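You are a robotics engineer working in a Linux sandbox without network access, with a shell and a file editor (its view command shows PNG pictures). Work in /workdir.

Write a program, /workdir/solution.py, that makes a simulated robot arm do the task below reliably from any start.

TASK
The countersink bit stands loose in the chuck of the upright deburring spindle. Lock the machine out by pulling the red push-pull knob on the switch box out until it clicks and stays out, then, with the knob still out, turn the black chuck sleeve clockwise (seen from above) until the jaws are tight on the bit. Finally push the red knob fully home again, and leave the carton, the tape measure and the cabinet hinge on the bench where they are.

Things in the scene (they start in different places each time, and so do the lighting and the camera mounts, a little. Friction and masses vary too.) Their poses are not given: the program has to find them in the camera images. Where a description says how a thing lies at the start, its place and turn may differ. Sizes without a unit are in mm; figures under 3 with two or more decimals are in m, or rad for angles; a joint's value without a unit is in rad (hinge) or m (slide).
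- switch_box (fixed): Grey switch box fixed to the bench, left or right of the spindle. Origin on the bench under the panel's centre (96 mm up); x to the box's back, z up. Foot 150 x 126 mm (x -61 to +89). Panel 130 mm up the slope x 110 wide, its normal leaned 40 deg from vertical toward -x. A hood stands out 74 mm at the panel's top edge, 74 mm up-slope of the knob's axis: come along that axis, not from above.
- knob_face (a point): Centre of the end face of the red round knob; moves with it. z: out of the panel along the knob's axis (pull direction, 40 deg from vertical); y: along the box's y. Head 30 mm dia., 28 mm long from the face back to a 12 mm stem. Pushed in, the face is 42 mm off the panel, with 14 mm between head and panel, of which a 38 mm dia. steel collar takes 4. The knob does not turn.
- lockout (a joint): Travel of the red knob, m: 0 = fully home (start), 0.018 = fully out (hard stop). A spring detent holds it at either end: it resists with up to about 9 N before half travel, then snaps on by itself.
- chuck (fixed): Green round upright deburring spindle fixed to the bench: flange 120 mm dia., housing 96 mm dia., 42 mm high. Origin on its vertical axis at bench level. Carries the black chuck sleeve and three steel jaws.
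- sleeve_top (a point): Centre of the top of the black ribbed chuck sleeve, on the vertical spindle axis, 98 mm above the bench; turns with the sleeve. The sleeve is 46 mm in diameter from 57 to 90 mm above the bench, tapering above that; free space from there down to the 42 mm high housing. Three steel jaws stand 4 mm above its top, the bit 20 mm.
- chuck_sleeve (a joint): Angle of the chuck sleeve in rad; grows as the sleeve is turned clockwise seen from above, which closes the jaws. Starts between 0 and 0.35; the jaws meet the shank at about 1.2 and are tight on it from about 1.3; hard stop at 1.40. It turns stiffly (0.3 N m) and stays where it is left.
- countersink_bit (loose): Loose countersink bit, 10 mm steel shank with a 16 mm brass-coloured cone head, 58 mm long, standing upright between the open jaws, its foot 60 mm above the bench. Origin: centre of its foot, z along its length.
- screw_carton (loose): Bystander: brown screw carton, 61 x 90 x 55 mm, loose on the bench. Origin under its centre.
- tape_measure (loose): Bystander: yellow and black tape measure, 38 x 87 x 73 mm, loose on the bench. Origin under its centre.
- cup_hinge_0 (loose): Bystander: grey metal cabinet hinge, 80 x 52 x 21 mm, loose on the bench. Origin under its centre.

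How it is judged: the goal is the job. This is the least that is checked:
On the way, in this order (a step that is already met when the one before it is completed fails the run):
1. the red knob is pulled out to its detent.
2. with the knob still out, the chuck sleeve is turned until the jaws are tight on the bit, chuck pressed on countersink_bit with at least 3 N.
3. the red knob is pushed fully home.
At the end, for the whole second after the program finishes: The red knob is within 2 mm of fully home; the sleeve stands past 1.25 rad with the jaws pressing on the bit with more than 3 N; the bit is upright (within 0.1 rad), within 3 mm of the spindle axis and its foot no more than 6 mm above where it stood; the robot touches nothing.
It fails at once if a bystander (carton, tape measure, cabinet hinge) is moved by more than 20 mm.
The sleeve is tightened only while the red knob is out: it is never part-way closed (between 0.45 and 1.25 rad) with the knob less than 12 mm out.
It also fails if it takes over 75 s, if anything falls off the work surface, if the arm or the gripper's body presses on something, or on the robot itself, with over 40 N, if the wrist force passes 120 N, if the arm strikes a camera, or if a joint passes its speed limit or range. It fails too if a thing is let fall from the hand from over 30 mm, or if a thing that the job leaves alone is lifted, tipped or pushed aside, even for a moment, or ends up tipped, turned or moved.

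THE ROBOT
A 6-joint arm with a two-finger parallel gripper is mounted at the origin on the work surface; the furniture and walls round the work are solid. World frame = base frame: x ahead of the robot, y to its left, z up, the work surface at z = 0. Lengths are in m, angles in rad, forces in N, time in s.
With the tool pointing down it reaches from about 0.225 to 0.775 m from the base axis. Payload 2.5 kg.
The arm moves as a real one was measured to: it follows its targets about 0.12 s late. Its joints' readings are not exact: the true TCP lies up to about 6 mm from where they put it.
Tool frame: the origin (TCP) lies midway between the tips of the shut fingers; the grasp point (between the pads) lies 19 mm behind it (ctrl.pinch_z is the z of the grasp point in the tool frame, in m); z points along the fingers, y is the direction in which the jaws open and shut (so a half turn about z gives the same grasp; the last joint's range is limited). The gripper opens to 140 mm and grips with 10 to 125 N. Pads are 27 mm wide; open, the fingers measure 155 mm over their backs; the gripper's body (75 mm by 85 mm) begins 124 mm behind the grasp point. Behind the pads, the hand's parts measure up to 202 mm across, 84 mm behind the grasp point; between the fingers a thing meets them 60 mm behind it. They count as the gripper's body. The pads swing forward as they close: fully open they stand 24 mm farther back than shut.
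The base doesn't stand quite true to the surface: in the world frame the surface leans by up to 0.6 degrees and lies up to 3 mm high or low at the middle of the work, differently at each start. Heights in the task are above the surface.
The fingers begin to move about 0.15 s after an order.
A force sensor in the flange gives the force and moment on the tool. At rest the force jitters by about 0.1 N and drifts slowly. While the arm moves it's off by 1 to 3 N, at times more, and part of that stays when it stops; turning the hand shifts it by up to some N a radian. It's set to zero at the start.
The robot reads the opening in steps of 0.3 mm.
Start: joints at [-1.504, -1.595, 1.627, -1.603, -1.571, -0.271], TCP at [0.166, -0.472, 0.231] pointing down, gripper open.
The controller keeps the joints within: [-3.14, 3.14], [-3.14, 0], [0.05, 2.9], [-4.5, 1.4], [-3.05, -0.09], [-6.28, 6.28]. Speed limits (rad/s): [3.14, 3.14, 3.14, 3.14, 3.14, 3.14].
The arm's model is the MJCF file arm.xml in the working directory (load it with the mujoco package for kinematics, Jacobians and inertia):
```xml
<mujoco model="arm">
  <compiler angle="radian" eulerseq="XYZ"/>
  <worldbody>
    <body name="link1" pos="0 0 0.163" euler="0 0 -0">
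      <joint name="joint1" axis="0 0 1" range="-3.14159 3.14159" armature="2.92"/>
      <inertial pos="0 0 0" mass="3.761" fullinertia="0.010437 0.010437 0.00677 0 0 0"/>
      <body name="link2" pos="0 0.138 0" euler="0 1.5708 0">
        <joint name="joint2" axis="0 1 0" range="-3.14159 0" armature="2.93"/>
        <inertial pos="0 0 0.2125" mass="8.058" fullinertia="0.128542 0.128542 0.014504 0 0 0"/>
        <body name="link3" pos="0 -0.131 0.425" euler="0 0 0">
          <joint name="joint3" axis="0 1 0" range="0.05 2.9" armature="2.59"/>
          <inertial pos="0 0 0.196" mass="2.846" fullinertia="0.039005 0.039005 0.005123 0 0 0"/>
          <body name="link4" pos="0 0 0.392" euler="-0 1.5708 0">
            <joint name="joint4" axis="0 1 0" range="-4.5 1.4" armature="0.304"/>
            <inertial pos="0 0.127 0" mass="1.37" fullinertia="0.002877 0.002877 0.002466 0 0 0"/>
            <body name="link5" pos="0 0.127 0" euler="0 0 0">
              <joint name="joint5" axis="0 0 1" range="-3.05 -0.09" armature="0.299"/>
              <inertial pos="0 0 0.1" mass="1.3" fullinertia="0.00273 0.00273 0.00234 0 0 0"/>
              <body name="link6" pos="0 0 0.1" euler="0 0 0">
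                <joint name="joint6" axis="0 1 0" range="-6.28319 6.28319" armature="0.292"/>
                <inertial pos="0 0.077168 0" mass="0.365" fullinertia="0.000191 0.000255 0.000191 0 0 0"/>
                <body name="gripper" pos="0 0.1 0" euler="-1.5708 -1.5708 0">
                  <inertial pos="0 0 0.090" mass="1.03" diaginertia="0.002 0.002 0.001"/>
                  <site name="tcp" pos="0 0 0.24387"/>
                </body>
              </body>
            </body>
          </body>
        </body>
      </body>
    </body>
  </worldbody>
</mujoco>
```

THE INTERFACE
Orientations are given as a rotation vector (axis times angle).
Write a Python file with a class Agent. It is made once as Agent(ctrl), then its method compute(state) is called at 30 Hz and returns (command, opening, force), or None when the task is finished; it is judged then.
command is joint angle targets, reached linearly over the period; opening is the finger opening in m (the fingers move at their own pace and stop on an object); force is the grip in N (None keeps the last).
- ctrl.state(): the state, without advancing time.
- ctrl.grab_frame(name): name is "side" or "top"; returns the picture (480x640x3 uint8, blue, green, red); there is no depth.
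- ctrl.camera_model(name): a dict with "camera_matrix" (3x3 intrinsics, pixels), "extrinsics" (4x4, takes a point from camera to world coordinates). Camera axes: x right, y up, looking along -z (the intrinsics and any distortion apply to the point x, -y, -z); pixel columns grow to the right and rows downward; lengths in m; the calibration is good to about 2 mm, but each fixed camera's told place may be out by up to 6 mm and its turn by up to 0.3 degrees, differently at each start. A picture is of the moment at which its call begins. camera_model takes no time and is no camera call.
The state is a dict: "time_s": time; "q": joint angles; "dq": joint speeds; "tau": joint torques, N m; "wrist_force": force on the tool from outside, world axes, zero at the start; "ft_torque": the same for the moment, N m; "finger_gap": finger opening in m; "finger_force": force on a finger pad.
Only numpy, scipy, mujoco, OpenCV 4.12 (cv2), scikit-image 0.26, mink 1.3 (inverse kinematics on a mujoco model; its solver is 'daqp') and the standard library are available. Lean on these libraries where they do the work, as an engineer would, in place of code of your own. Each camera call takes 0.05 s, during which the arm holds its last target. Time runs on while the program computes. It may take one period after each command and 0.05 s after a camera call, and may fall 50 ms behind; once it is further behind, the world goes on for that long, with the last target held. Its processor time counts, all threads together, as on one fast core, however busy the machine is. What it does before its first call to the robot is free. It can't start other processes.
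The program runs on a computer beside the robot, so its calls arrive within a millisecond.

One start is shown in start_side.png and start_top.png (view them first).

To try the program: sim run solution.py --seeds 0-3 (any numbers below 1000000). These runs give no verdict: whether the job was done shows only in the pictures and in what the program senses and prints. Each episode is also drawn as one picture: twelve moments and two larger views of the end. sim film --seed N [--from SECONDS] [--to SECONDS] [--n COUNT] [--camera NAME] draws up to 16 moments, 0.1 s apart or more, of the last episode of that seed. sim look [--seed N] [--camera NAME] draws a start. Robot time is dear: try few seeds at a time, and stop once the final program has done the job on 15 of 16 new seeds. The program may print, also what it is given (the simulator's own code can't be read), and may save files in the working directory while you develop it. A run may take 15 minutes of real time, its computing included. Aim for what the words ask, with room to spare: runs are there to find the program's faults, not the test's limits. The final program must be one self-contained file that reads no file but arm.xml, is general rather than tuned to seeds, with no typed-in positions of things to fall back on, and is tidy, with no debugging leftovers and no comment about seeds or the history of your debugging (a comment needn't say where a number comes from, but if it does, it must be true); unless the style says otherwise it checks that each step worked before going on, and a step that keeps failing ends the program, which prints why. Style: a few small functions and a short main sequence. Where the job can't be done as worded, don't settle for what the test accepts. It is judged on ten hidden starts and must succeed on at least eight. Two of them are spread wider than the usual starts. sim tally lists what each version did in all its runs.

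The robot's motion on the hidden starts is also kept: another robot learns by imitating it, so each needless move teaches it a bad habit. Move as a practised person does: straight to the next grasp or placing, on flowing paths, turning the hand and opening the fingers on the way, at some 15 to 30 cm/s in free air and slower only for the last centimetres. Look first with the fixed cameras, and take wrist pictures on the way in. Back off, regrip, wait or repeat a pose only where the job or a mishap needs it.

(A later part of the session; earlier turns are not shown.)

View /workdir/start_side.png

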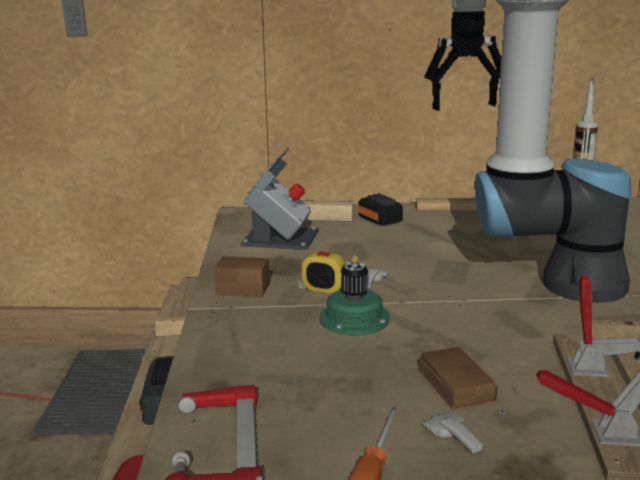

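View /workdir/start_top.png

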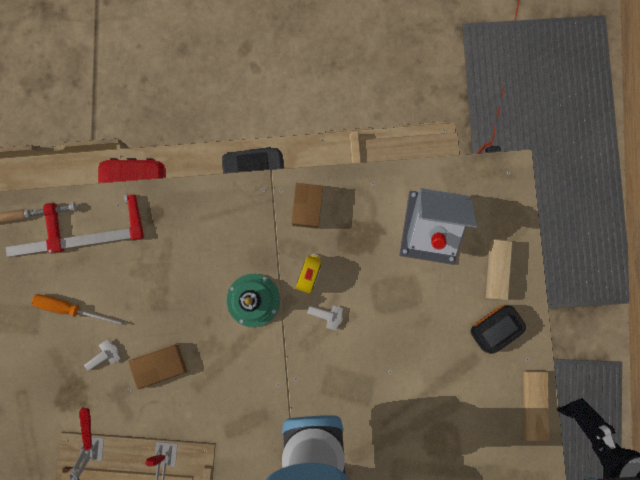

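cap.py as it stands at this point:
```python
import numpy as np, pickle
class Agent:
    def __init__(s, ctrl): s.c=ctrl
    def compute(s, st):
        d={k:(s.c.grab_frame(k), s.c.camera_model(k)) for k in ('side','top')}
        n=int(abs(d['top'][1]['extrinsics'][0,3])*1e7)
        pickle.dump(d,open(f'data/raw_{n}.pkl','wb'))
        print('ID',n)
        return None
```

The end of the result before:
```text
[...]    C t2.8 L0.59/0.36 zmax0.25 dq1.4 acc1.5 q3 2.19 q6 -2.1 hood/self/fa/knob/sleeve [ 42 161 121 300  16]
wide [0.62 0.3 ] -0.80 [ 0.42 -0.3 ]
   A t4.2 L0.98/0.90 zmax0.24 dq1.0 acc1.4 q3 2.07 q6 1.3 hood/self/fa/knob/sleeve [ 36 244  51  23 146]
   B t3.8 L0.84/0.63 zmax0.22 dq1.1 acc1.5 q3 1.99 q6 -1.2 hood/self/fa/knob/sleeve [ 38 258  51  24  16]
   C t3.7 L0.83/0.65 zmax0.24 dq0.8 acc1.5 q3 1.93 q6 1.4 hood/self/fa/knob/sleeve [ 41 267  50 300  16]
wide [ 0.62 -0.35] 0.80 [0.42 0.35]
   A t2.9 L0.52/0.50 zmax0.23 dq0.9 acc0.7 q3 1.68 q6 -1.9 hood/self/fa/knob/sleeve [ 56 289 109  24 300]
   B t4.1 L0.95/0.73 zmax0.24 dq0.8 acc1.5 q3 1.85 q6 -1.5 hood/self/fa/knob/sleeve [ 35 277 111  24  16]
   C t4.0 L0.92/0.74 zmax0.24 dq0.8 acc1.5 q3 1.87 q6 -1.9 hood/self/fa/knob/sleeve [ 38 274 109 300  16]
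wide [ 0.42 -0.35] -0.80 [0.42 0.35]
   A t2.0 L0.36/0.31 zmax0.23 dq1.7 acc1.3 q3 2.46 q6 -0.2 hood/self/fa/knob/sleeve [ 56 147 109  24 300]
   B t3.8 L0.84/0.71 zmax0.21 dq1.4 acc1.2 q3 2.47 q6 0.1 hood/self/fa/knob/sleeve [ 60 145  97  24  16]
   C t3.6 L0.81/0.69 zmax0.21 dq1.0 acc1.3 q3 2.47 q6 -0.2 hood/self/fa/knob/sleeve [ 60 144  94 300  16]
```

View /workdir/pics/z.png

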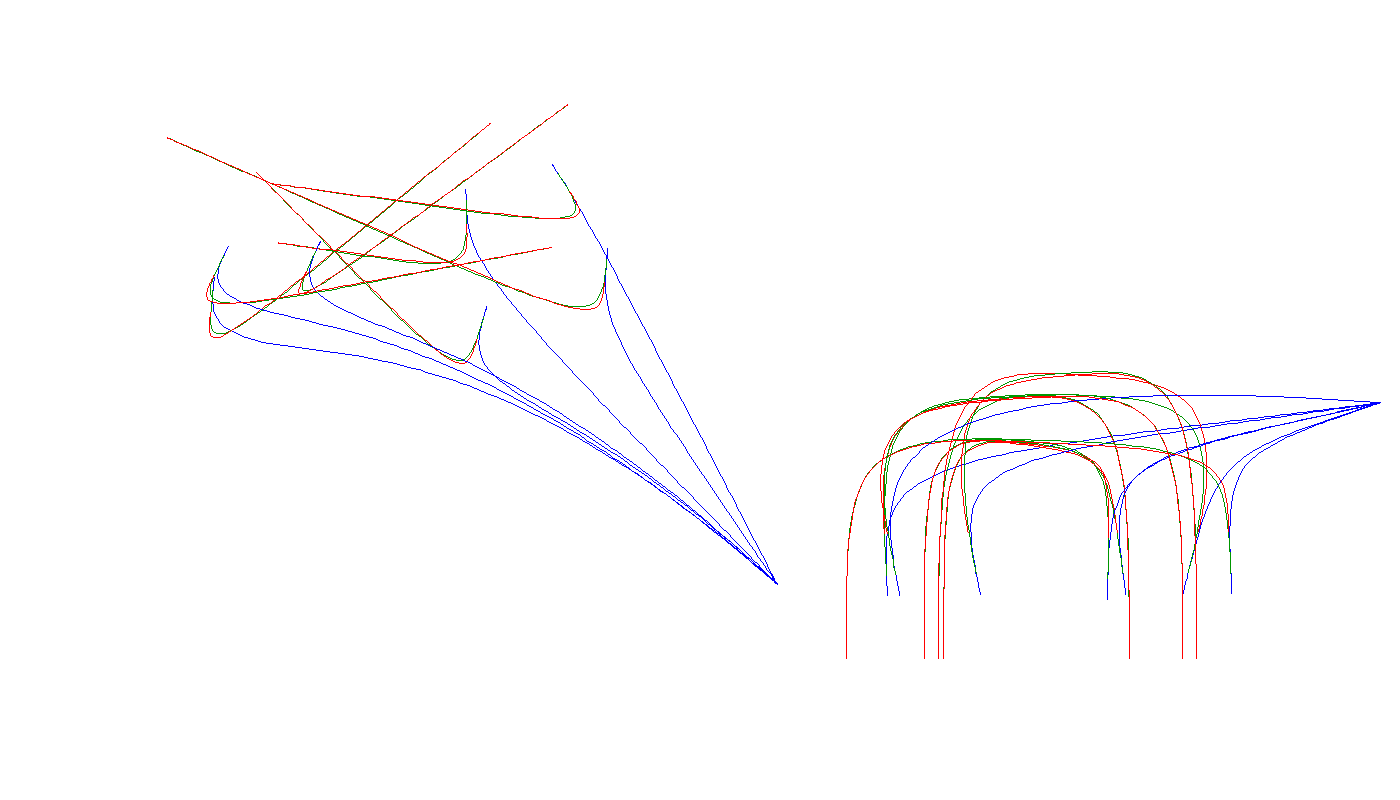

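```bash
cd /workdir; cat > wrap.txt <<'E'

import pickle
_A=Agent
class Agent(_A):
    def __init__(s,ctrl):
        super().__init__(ctrl); s.c=ctrl; s.log=[]
    def compute(s,st):
        r=super().compute(st); a=s.arm
        g=s.job; names=[]
        while g is not None and hasattr(g,'gi_code'): names.append(g.gi_code.co_name); g=g.gi_yieldfrom
        s.log.append(dict(st,cmd=a.q.copy(),pos=a.pos.copy(),rot=a.rot.copy(),act=a.fk(np.array(st['q']))[0],w=a.wrench(),op=a.opening,grip=a.grip,ph='/'.join(names[1:])))
        if r is None:
            im={k:(s.c.grab_frame(k),s.c.camera_model(k)) for k in ('top','side')}
            n=int(abs(im['top'][1]['extrinsics'][0,3])*1e7); pickle.dump((s.log,im),open(f'data/raw_{n}.pkl','wb')); print('ID',n)
        return r
E
cat > go.sh <<'E'
cat solution.py wrap.txt > dev.py; sim run dev.py --seeds $1 | tee run.log
python3 - <<'P'
import re,os
for s,n in re.findall(r'seed (\d+):.*?ID (\d+)',open('run.log').read(),re.S): os.rename(f'data/raw_{n}.pkl',f'data/log{s}.pkl')
P
E
cat > show.py <<'E'
import pickle,sys,numpy as np
np.set_printoptions(precision=1,suppress=True,linewidth=200,formatter={'float':'{:6.1f}'.format})
L,_=pickle.load(open(f'data/log{sys.argv[1]}.pkl','rb'));k=int(sys.argv[2]);last=None
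for i,l in enumerate(L):
    if 'travel' not in l['ph'] and last and 'travel' in last: p0=l['pos'];R=l['rot']
    if 'travel' in l['ph']:
        if i%15==0: print('%.2f'%l['time_s'],l['ph'],'F',l['w'][:3],'gap %.1f'%(l['finger_gap']*1e3))
    elif i%k==0 and l['ph']: print('%.2f'%l['time_s'],l['ph'][-22:],'cmd',(l['pos']-p0)@R*1e3,'act',(l['act']-p0)@R*1e3,'F',l['w'][:3]@R,'Tz %.2f'%l['w'][5],'gap %.1f ff %.0f q6 %.2f %.2f'%(l['finger_gap']*1e3,l['finger_force'],l['cmd'][5],l['q'][5]))
    last=l['ph']
E
bash go.sh 0; python3 show.py 0 2
```

```text
seed 0: ran (17.37 s)
  peaks (forces smoothed over 0.04 s; joint_speed as a share of its limit): {'wrist_N': 84.78, 'joint_speed': 0.48}
  printed:
    seen [0.45699566 0.23407657 0.12122052] -0.13451212097252177 [ 0.62685834 -0.11327222  0.        ]
    found [-0.00011359  0.00057499 -0.00061707]
    turned 1.4389949271339006
    pushed 0.02870486721887833
    Stopped: the hand bumped into something
    ID 4524189
seed 0 drawn, picture: /workdir/pics/film_19_0.png
1 run
0.00 pull_knob/travel F [   0.0    0.0    0.0] gap 139.9
0.60 pull_knob/travel F [  -1.5   -0.8   -0.1] gap 66.0
1.10 pull_knob/travel F [  -1.2   -0.1   -0.9] gap 66.0
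1.60 pull_knob/travel F [  -2.0    0.7   -1.0] gap 66.0
2.10 pull_knob/travel F [  -2.9   -0.7   -0.8] gap 66.0
2.60 pull_knob/travel F [  -3.6   -2.0   -2.2] gap 66.0
3.10 pull_knob/travel F [  -3.4   -0.0   -1.2] gap 66.0
3.60 pull_knob/travel F [  -4.1   -2.0   -3.7] gap 66.0
3.83 pull_knob/grasp cmd [   0.0    0.0    0.0] act [  -0.1    0.0   -2.1] F [  -4.1    2.7   -0.1] Tz -0.02 gap 66.0 ff 0 q6 0.45 0.45
3.90 pull_knob/grasp cmd [   0.0    0.0    0.0] act [  -0.1    0.1   -0.7] F [  -4.5    2.8    0.3] Tz -0.02 gap 66.0 ff 0 q6 0.45 0.45
3.97 pull_knob/grasp/comply cmd [   0.0    0.0    0.0] act [  -0.1    0.0   -0.2] F [   0.0    0.0    0.0] Tz 0.00 gap 63.6 ff 0 q6 0.45 0.45
4.03 pull_knob/grasp/comply cmd [  -0.0   -0.0   -0.0] act [  -0.0    0.0   -0.1] F [   0.1   -0.2   -0.5] Tz 0.01 gap 47.7 ff 0 q6 0.45 0.45
4.10 pull_knob/grasp/comply cmd [  -0.1    0.6   -0.6] act [   0.1    0.8    0.0] F [  -5.8   29.5  -29.6] Tz -6.47 gap 32.3 ff 14 q6 0.45 0.45
4.17 b/slide_to_stop/comply cmd [  -0.4    1.6   -3.4] act [   0.2    2.6   -0.1] F [  -8.8   25.8  -35.0] Tz -5.90 gap 27.8 ff 43 q6 0.45 0.45
4.23 b/slide_to_stop/comply cmd [  -0.4    2.3   -4.8] act [  -0.1    2.9   -0.9] F [   4.6   14.1    9.7] Tz -3.18 gap 27.8 ff 39 q6 0.45 0.45
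4.30 b/slide_to_stop/comply cmd [  -0.2    2.7   -6.0] act [  -0.1    3.2   -2.5] F [   4.2    9.3    8.2] Tz -2.16 gap 27.8 ff 40 q6 0.45 0.45
4.37 b/slide_to_stop/comply cmd [  -0.1    3.0   -7.1] act [  -0.1    3.4   -4.1] F [   2.5    5.9    7.1] Tz -1.46 gap 27.8 ff 40 q6 0.45 0.45
4.43 b/slide_to_stop/comply cmd [   0.0    3.2   -8.4] act [  -0.0    3.5   -5.5] F [   2.2    3.5    5.9] Tz -1.00 gap 27.8 ff 40 q6 0.45 0.45
4.50 b/slide_to_stop/comply cmd [   0.1    3.3   -9.6] act [  -0.0    3.5   -6.7] F [   1.9    2.3    4.9] Tz -0.70 gap 27.8 ff 40 q6 0.45 0.45
4.57 b/slide_to_stop/comply cmd [   0.1    3.3  -10.9] act [  -0.0    3.5   -8.0] F [   1.1    1.5    3.8] Tz -0.55 gap 27.8 ff 40 q6 0.45 0.45
4.63 b/slide_to_stop/comply cmd [   0.2    3.4  -12.3] act [   0.0    3.6   -9.3] F [   0.3    1.0    2.2] Tz -0.48 gap 27.8 ff 40 q6 0.45 0.45
4.70 b/slide_to_stop/comply cmd [   0.1    3.4  -13.7] act [   0.0    3.6  -10.6] F [  -0.2    1.2    0.5] Tz -0.47 gap 27.8 ff 40 q6 0.45 0.45
4.77 b/slide_to_stop/comply cmd [   0.1    3.5  -15.2] act [   0.0    3.6  -12.0] F [  -0.9    1.6   -0.6] Tz -0.49 gap 27.8 ff 40 q6 0.45 0.45
4.83 b/slide_to_stop/comply cmd [   0.1    3.6  -16.7] act [   0.0    3.6  -13.4] F [  -1.1    1.3   -1.8] Tz -0.48 gap 27.8 ff 40 q6 0.45 0.45
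4.90 b/slide_to_stop/comply cmd [   0.0    3.6  -18.3] act [   0.0    3.6  -14.9] F [  -1.2    1.1   -3.0] Tz -0.48 gap 27.8 ff 41 q6 0.46 0.45
4.97 b/slide_to_stop/comply cmd [  -0.0    3.6  -19.9] act [   0.0    3.7  -16.5] F [  -1.4    1.1   -4.2] Tz -0.49 gap 27.8 ff 41 q6 0.46 0.45
5.03 b/slide_to_stop/comply cmd [  -0.1    3.7  -21.6] act [   0.0    3.7  -18.1] F [  -1.4    1.2   -4.8] Tz -0.48 gap 27.8 ff 41 q6 0.46 0.46
5.10 pull_knob/release cmd [  -0.1    3.7  -21.6] act [  -0.3    3.8  -19.3] F [  12.8   -8.4   52.3] Tz 1.63 gap 27.6 ff 41 q6 0.46 0.46
5.17 pull_knob/release cmd [  -0.1    3.7  -21.6] act [  -0.5    4.0  -19.8] F [  21.8  -14.7   82.7] Tz 3.14 gap 27.3 ff 42 q6 0.46 0.46
5.23 pull_knob/release cmd [  -0.1    3.7  -21.6] act [  -0.5    4.0  -19.9] F [   6.6   -9.3   22.1] Tz 2.01 gap 29.7 ff 9 q6 0.46 0.46
5.60 tighten_sleeve/travel F [   0.5    0.2   -0.5] gap 66.0
6.10 tighten_sleeve/travel F [  -0.9    0.5    1.8] gap 81.9
6.60 tighten_sleeve/travel F [  -2.1   -2.8    0.7] gap 81.9
7.10 tighten_sleeve/travel F [  -1.7   -2.8    2.8] gap 81.9
7.60 tighten_sleeve/travel F [  -0.9   -5.1    2.6] gap 81.9
8.10 tighten_sleeve/travel F [  -1.3   -4.7    2.9] gap 81.9
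8.37 tighten_sleeve/grasp cmd [   0.0    0.0    0.0] act [  -0.0   -0.1   -2.1] F [  -5.6    1.8   -2.7] Tz 0.10 gap 81.9 ff 0 q6 -1.36 -1.36
8.43 tighten_sleeve/grasp cmd [   0.0    0.0    0.0] act [  -0.0   -0.1   -0.7] F [  -5.5    1.4   -2.8] Tz 0.11 gap 81.9 ff 0 q6 -1.36 -1.36
8.50 en_sleeve/grasp/comply cmd [   0.0    0.0    0.0] act [  -0.0   -0.1   -0.2] F [   0.0    0.0    0.0] Tz 0.00 gap 79.8 ff 0 q6 -1.36 -1.36
8.57 en_sleeve/grasp/comply cmd [  -0.0   -0.0   -0.0] act [  -0.0   -0.0   -0.0] F [  -0.1   -0.1   -0.0] Tz -0.00 gap 63.9 ff 0 q6 -1.36 -1.36
8.63 tighten_sleeve/comply cmd [  -0.0    0.2   -0.1] act [  -0.0    0.0   -0.0] F [  -0.8    9.8   -2.3] Tz 0.05 gap 47.4 ff 7 q6 -1.35 -1.36
8.70 tighten_sleeve/comply cmd [  -0.0    0.4   -0.1] act [  -0.0    1.1   -0.7] F [   0.4    7.2   -2.4] Tz 0.01 gap 43.2 ff 71 q6 -1.34 -1.36
8.77 tighten_sleeve/comply cmd [  -0.0    0.7   -0.2] act [  -0.1    1.1   -0.7] F [   0.3    6.0   -2.9] Tz 0.33 gap 43.2 ff 71 q6 -1.31 -1.35
8.83 tighten_sleeve/comply cmd [  -0.0    0.9   -0.3] act [  -0.1    1.2   -0.7] F [  -0.4    4.3   -2.7] Tz 0.33 gap 43.2 ff 71 q6 -1.26 -1.33
8.90 tighten_sleeve/comply cmd [  -0.0    1.0   -0.4] act [  -0.1    1.3   -0.7] F [  -0.8    4.0   -2.0] Tz 0.32 gap 43.2 ff 71 q6 -1.21 -1.31
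8.97 tighten_sleeve/comply cmd [  -0.1    1.2   -0.5] act [  -0.1    1.4   -0.7] F [  -1.3    3.9   -2.1] Tz 0.33 gap 43.2 ff 71 q6 -1.15 -1.27
9.03 tighten_sleeve/comply cmd [  -0.1    1.3   -0.6] act [  -0.1    1.6   -0.8] F [  -0.5    4.5   -1.5] Tz 0.33 gap 43.2 ff 71 q6 -1.09 -1.21
9.10 tighten_sleeve/comply cmd [  -0.1    1.5   -0.6] act [  -0.1    1.7   -0.8] F [   0.1    4.0    0.4] Tz 0.33 gap 43.2 ff 71 q6 -1.03 -1.16
9.17 tighten_sleeve/comply cmd [  -0.1    1.7   -0.5] act [  -0.2    1.8   -0.8] F [   0.5    4.4    0.4] Tz 0.33 gap 43.2 ff 71 q6 -0.97 -1.10
9.23 tighten_sleeve/comply cmd [  -0.1    1.8   -0.5] act [  -0.2    2.0   -0.8] F [   0.2    3.5    0.4] Tz 0.34 gap 43.2 ff 71 q6 -0.91 -1.04
9.30 tighten_sleeve/comply cmd [  -0.1    2.0   -0.5] act [  -0.2    2.2   -0.8] F [  -0.2    3.5    0.0] Tz 0.33 gap 43.2 ff 71 q6 -0.85 -0.98
9.37 tighten_sleeve/comply cmd [  -0.1    2.1   -0.6] act [  -0.3    2.3   -0.8] F [  -0.1    3.1   -0.3] Tz 0.32 gap 43.2 ff 71 q6 -0.79 -0.92
9.43 tighten_sleeve/comply cmd [  -0.1    2.2   -0.6] act [  -0.3    2.4   -0.8] F [  -0.4    2.5   -1.2] Tz 0.33 gap 43.2 ff 71 q6 -0.73 -0.86
9.50 tighten_sleeve/comply cmd [  -0.2    2.3   -0.6] act [  -0.4    2.6   -0.8] F [  -0.8    2.5   -0.3] Tz 0.31 gap 43.2 ff 71 q6 -0.67 -0.80
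9.57 tighten_sleeve/comply cmd [  -0.2    2.5   -0.6] act [  -0.5    2.7   -0.8] F [  -0.9    3.1   -0.3] Tz 0.32 gap 43.2 ff 71 q6 -0.61 -0.74
9.63 tighten_sleeve/comply cmd [  -0.2    2.6   -0.6] act [  -0.5    2.8   -0.8] F [  -0.9    3.5   -0.2] Tz 0.33 gap 43.2 ff 71 q6 -0.55 -0.68
9.70 tighten_sleeve/comply cmd [  -0.3    2.7   -0.7] act [  -0.6    2.9   -0.8] F [  -1.1    2.7    0.1] Tz 0.31 gap 43.2 ff 71 q6 -0.49 -0.62
9.77 tighten_sleeve/comply cmd [  -0.3    2.8   -0.7] act [  -0.7    3.1   -0.8] F [  -1.4    1.7   -0.4] Tz 0.32 gap 43.2 ff 71 q6 -0.45 -0.56
9.83 tighten_sleeve/comply cmd [  -0.4    2.9   -0.7] act [  -0.8    3.2   -0.8] F [  -1.2    2.0   -0.5] Tz 0.30 gap 43.2 ff 71 q6 -0.41 -0.51
9.90 tighten_sleeve/comply cmd [  -0.5    2.9   -0.7] act [  -0.9    3.2   -0.8] F [  -1.6    1.2   -0.2] Tz 0.30 gap 43.2 ff 71 q6 -0.38 -0.46
9.97 tighten_sleeve/comply cmd [  -0.5    3.0   -0.7] act [  -1.0    3.3   -0.8] F [  -2.1    0.9    0.4] Tz 0.29 gap 43.2 ff 71 q6 -0.36 -0.42
10.03 tighten_sleeve/comply cmd [  -0.6    3.0   -0.7] act [  -1.0    3.4   -0.8] F [  -0.7    0.9    0.5] Tz 0.30 gap 43.2 ff 71 q6 -0.34 -0.39
10.10 tighten_sleeve/comply cmd [  -0.6    3.1   -0.7] act [  -1.1    3.4   -0.8] F [  -0.9    1.5   -0.8] Tz 0.30 gap 43.2 ff 71 q6 -0.32 -0.37
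10.17 tighten_sleeve/comply cmd [  -0.6    3.1   -0.7] act [  -1.1    3.4   -0.8] F [  -0.9    0.7   -0.3] Tz 0.29 gap 43.2 ff 71 q6 -0.30 -0.35
10.23 tighten_sleeve/comply cmd [  -0.7    3.2   -0.7] act [  -1.2    3.5   -0.8] F [  -1.3    0.6   -0.4] Tz 0.29 gap 43.2 ff 71 q6 -0.28 -0.32
10.30 tighten_sleeve/comply cmd [  -0.8    3.2   -0.7] act [  -1.2    3.5   -0.8] F [  -1.3    1.2   -0.7] Tz 0.29 gap 43.2 ff 71 q6 -0.26 -0.30
10.37 tighten_sleeve/comply cmd [  -0.8    3.2   -0.7] act [  -1.3    3.5   -0.8] F [  -1.5    0.8   -0.3] Tz 0.29 gap 43.2 ff 71 q6 -0.24 -0.28
10.43 tighten_sleeve/comply cmd [  -0.8    3.3   -0.7] act [  -1.3    3.6   -0.8] F [  -0.8    0.9   -0.0] Tz 0.29 gap 43.2 ff 71 q6 -0.22 -0.26
10.50 tighten_sleeve/comply cmd [  -0.9    3.3   -0.7] act [  -1.4    3.6   -0.8] F [  -0.8    0.7   -0.5] Tz 0.28 gap 43.2 ff 71 q6 -0.20 -0.24
10.57 tighten_sleeve/comply cmd [  -0.9    3.3   -0.7] act [  -1.4    3.6   -0.8] F [  -1.3    0.8   -0.2] Tz 0.29 gap 43.2 ff 71 q6 -0.18 -0.22
10.63 tighten_sleeve/comply cmd [  -0.9    3.4   -0.8] act [  -1.4    3.6   -0.8] F [  -1.2    1.3   -0.3] Tz 0.28 gap 43.2 ff 71 q6 -0.16 -0.20
10.70 tighten_sleeve/comply cmd [  -1.0    3.4   -0.8] act [  -1.5    3.7   -0.8] F [  -0.7    1.0   -0.5] Tz 0.28 gap 43.2 ff 71 q6 -0.14 -0.18
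10.77 tighten_sleeve/comply cmd [  -1.0    3.4   -0.8] act [  -1.5    3.7   -0.8] F [  -1.3   -0.1   -0.3] Tz 0.28 gap 43.2 ff 71 q6 -0.12 -0.16
10.83 tighten_sleeve/comply cmd [  -1.1    3.4   -0.8] act [  -1.6    3.7   -0.8] F [  -1.2    0.2    0.1] Tz 0.29 gap 43.2 ff 71 q6 -0.10 -0.14
10.90 tighten_sleeve/comply cmd [  -1.1    3.4   -0.8] act [  -1.6    3.7   -0.8] F [  -0.6    0.6    0.2] Tz 0.31 gap 43.2 ff 71 q6 -0.08 -0.12
10.97 tighten_sleeve/comply cmd [  -1.1    3.5   -0.8] act [  -1.7    3.8   -0.8] F [  -0.4    0.4    0.5] Tz 0.32 gap 43.2 ff 70 q6 -0.06 -0.10
11.03 tighten_sleeve/comply cmd [  -1.2    3.5   -0.7] act [  -1.7    3.8   -0.8] F [  -1.0    0.5    0.0] Tz 0.34 gap 43.2 ff 71 q6 -0.04 -0.08
11.10 tighten_sleeve/comply cmd [  -1.2    3.5   -0.7] act [  -1.8    3.8   -0.8] F [  -1.6    0.3    0.0] Tz 0.35 gap 43.2 ff 71 q6 -0.02 -0.07
11.17 tighten_sleeve/comply cmd [  -1.3    3.5   -0.7] act [  -1.8    3.8   -0.8] F [  -1.3   -0.7    0.0] Tz 0.36 gap 43.2 ff 71 q6 -0.00 -0.05
11.23 tighten_sleeve/comply cmd [  -1.3    3.5   -0.7] act [  -1.9    3.8   -0.8] F [  -0.6   -0.3   -0.1] Tz 0.38 gap 43.2 ff 71 q6 0.02 -0.03
11.30 tighten_sleeve/comply cmd [  -1.3    3.5   -0.7] act [  -1.9    3.8   -0.8] F [  -1.3    0.1   -0.2] Tz 0.39 gap 43.2 ff 71 q6 0.04 -0.01
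11.37 tighten_sleeve/comply cmd [  -1.4    3.5   -0.7] act [  -2.0    3.8   -0.8] F [  -1.2    0.2    0.1] Tz 0.40 gap 43.2 ff 70 q6 0.06 0.01
11.43 tighten_sleeve/comply cmd [  -1.4    3.5   -0.7] act [  -2.0    3.9   -0.8] F [  -0.6    0.8    0.8] Tz 0.63 gap 43.2 ff 70 q6 0.08 0.03
11.50 tighten_sleeve/release cmd [  -1.4    3.5   -0.7] act [  -2.1    3.9   -0.8] F [  -1.5    1.0    0.8] Tz 2.39 gap 43.2 ff 70 q6 0.08 0.05
11.57 tighten_sleeve/release cmd [  -1.4    3.5   -0.7] act [  -2.1    3.9   -0.8] F [  -1.4    4.1    1.8] Tz 3.11 gap 43.2 ff 69 q6 0.08 0.07
11.63 tighten_sleeve/release cmd [  -1.4    3.5   -0.7] act [  -2.1    3.9   -0.7] F [  -0.4    1.3    9.7] Tz 0.58 gap 45.6 ff 15 q6 0.08 0.07
12.10 push_knob/travel F [   1.6    6.0   -1.8] gap 81.9
12.60 push_knob/travel F [   2.3    6.3    1.1] gap 22.3
13.10 push_knob/travel F [   1.7    6.5   -1.7] gap 0.0
13.60 push_knob/travel F [   1.1    5.4   -2.7] gap 0.0
14.10 push_knob/travel F [   0.2    6.2   -1.9] gap 0.0
14.57 b/slide_to_stop/comply cmd [   0.0    0.0    0.0] act [  -0.0    0.0   -3.8] F [  -0.0   -0.0   -0.0] Tz 0.00 gap 0.0 ff 0 q6 0.50 0.50
14.63 b/slide_to_stop/comply cmd [  -0.0   -0.0    1.5] act [  -0.0    0.0   -1.9] F [  -0.3   -0.0    0.4] Tz 0.01 gap 0.0 ff 0 q6 0.50 0.50
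14.70 b/slide_to_stop/comply cmd [  -0.0   -0.0    3.0] act [  -0.0    0.0   -0.3] F [  -0.2   -0.4    0.2] Tz 0.02 gap 0.0 ff 0 q6 0.49 0.50
14.77 b/slide_to_stop/comply cmd [  -0.0   -0.0    4.4] act [  -0.0   -0.0    1.2] F [   0.2   -0.7   -0.1] Tz 0.01 gap 0.0 ff 0 q6 0.49 0.50
14.83 b/slide_to_stop/comply cmd [  -0.0   -0.1    5.9] act [  -0.0   -0.0    2.7] F [  -0.4   -0.2   -0.1] Tz -0.00 gap 0.0 ff 0 q6 0.49 0.49
14.90 b/slide_to_stop/comply cmd [  -0.0   -0.1    7.3] act [  -0.0   -0.0    4.2] F [  -0.3   -0.1   -0.0] Tz -0.00 gap 0.0 ff 0 q6 0.49 0.49
14.97 b/slide_to_stop/comply cmd [  -0.0   -0.1    8.8] act [  -0.0   -0.1    5.6] F [  -0.1   -0.4   -0.3] Tz 0.01 gap 0.0 ff 0 q6 0.49 0.49
15.03 b/slide_to_stop/comply cmd [  -0.1   -0.1   10.1] act [   0.0   -0.1    7.1] F [  -1.8    0.9   -7.9] Tz -0.22 gap 0.0 ff 4 q6 0.49 0.49
15.10 b/slide_to_stop/comply cmd [  -0.2   -0.0   11.3] act [   0.0   -0.1    8.4] F [  -1.5    0.3   -7.1] Tz -0.24 gap 0.0 ff 3 q6 0.49 0.49
15.17 b/slide_to_stop/comply cmd [  -0.2   -0.0   12.5] act [   0.0   -0.1    9.7] F [  -1.6    0.5   -6.4] Tz -0.19 gap 0.0 ff 3 q6 0.49 0.49
15.23 b/slide_to_stop/comply cmd [  -0.3    0.0   13.8] act [  -0.0   -0.1   10.9] F [  -0.5    0.5   -4.8] Tz -0.13 gap 0.0 ff 2 q6 0.48 0.49
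15.30 b/slide_to_stop/comply cmd [  -0.3    0.0   15.1] act [  -0.0   -0.1   12.1] F [  -0.2    0.2   -3.8] Tz -0.08 gap 0.0 ff 2 q6 0.48 0.49
15.37 b/slide_to_stop/comply cmd [  -0.3    0.0   16.4] act [  -0.0   -0.1   13.4] F [  -0.1   -0.2   -2.5] Tz -0.00 gap 0.0 ff 1 q6 0.48 0.48
15.43 b/slide_to_stop/comply cmd [  -0.3   -0.0   17.8] act [  -0.0   -0.1   14.7] F [   0.5   -0.5   -1.3] Tz 0.06 gap 0.0 ff 1 q6 0.48 0.48
15.50 b/slide_to_stop/comply cmd [  -0.3   -0.0   19.2] act [  -0.1   -0.1   16.1] F [   0.1   -0.1   -0.1] Tz 0.01 gap 0.0 ff 0 q6 0.48 0.48
15.57 b/slide_to_stop/comply cmd [  -0.3   -0.0   20.7] act [  -0.2   -0.0   17.6] F [   0.1   -0.1    0.3] Tz 0.00 gap 0.0 ff 0 q6 0.48 0.48
15.63 b/slide_to_stop/comply cmd [  -0.2   -0.0   22.2] act [  -0.2   -0.0   19.0] F [   0.3   -0.5    0.5] Tz 0.00 gap 0.0 ff 0 q6 0.48 0.48
15.70 b/slide_to_stop/comply cmd [  -0.2   -0.0   23.7] act [  -0.3   -0.0   20.5] F [   0.2   -0.7   -0.0] Tz 0.01 gap 0.0 ff 0 q6 0.47 0.48
15.77 b/slide_to_stop/comply cmd [  -0.2   -0.1   25.2] act [  -0.2   -0.0   22.0] F [   0.1   -0.4    0.2] Tz 0.01 gap 0.0 ff 0 q6 0.47 0.48
15.83 b/slide_to_stop/comply cmd [  -0.2   -0.1   26.6] act [  -0.2   -0.0   23.4] F [  -0.1   -0.6   -0.1] Tz 0.00 gap 0.0 ff 0 q6 0.47 0.47
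15.90 b/slide_to_stop/comply cmd [  -0.3   -0.1   28.0] act [  -0.2   -0.1   24.9] F [  -1.3    0.2   -5.8] Tz -0.04 gap 0.0 ff 4 q6 0.47 0.47
```

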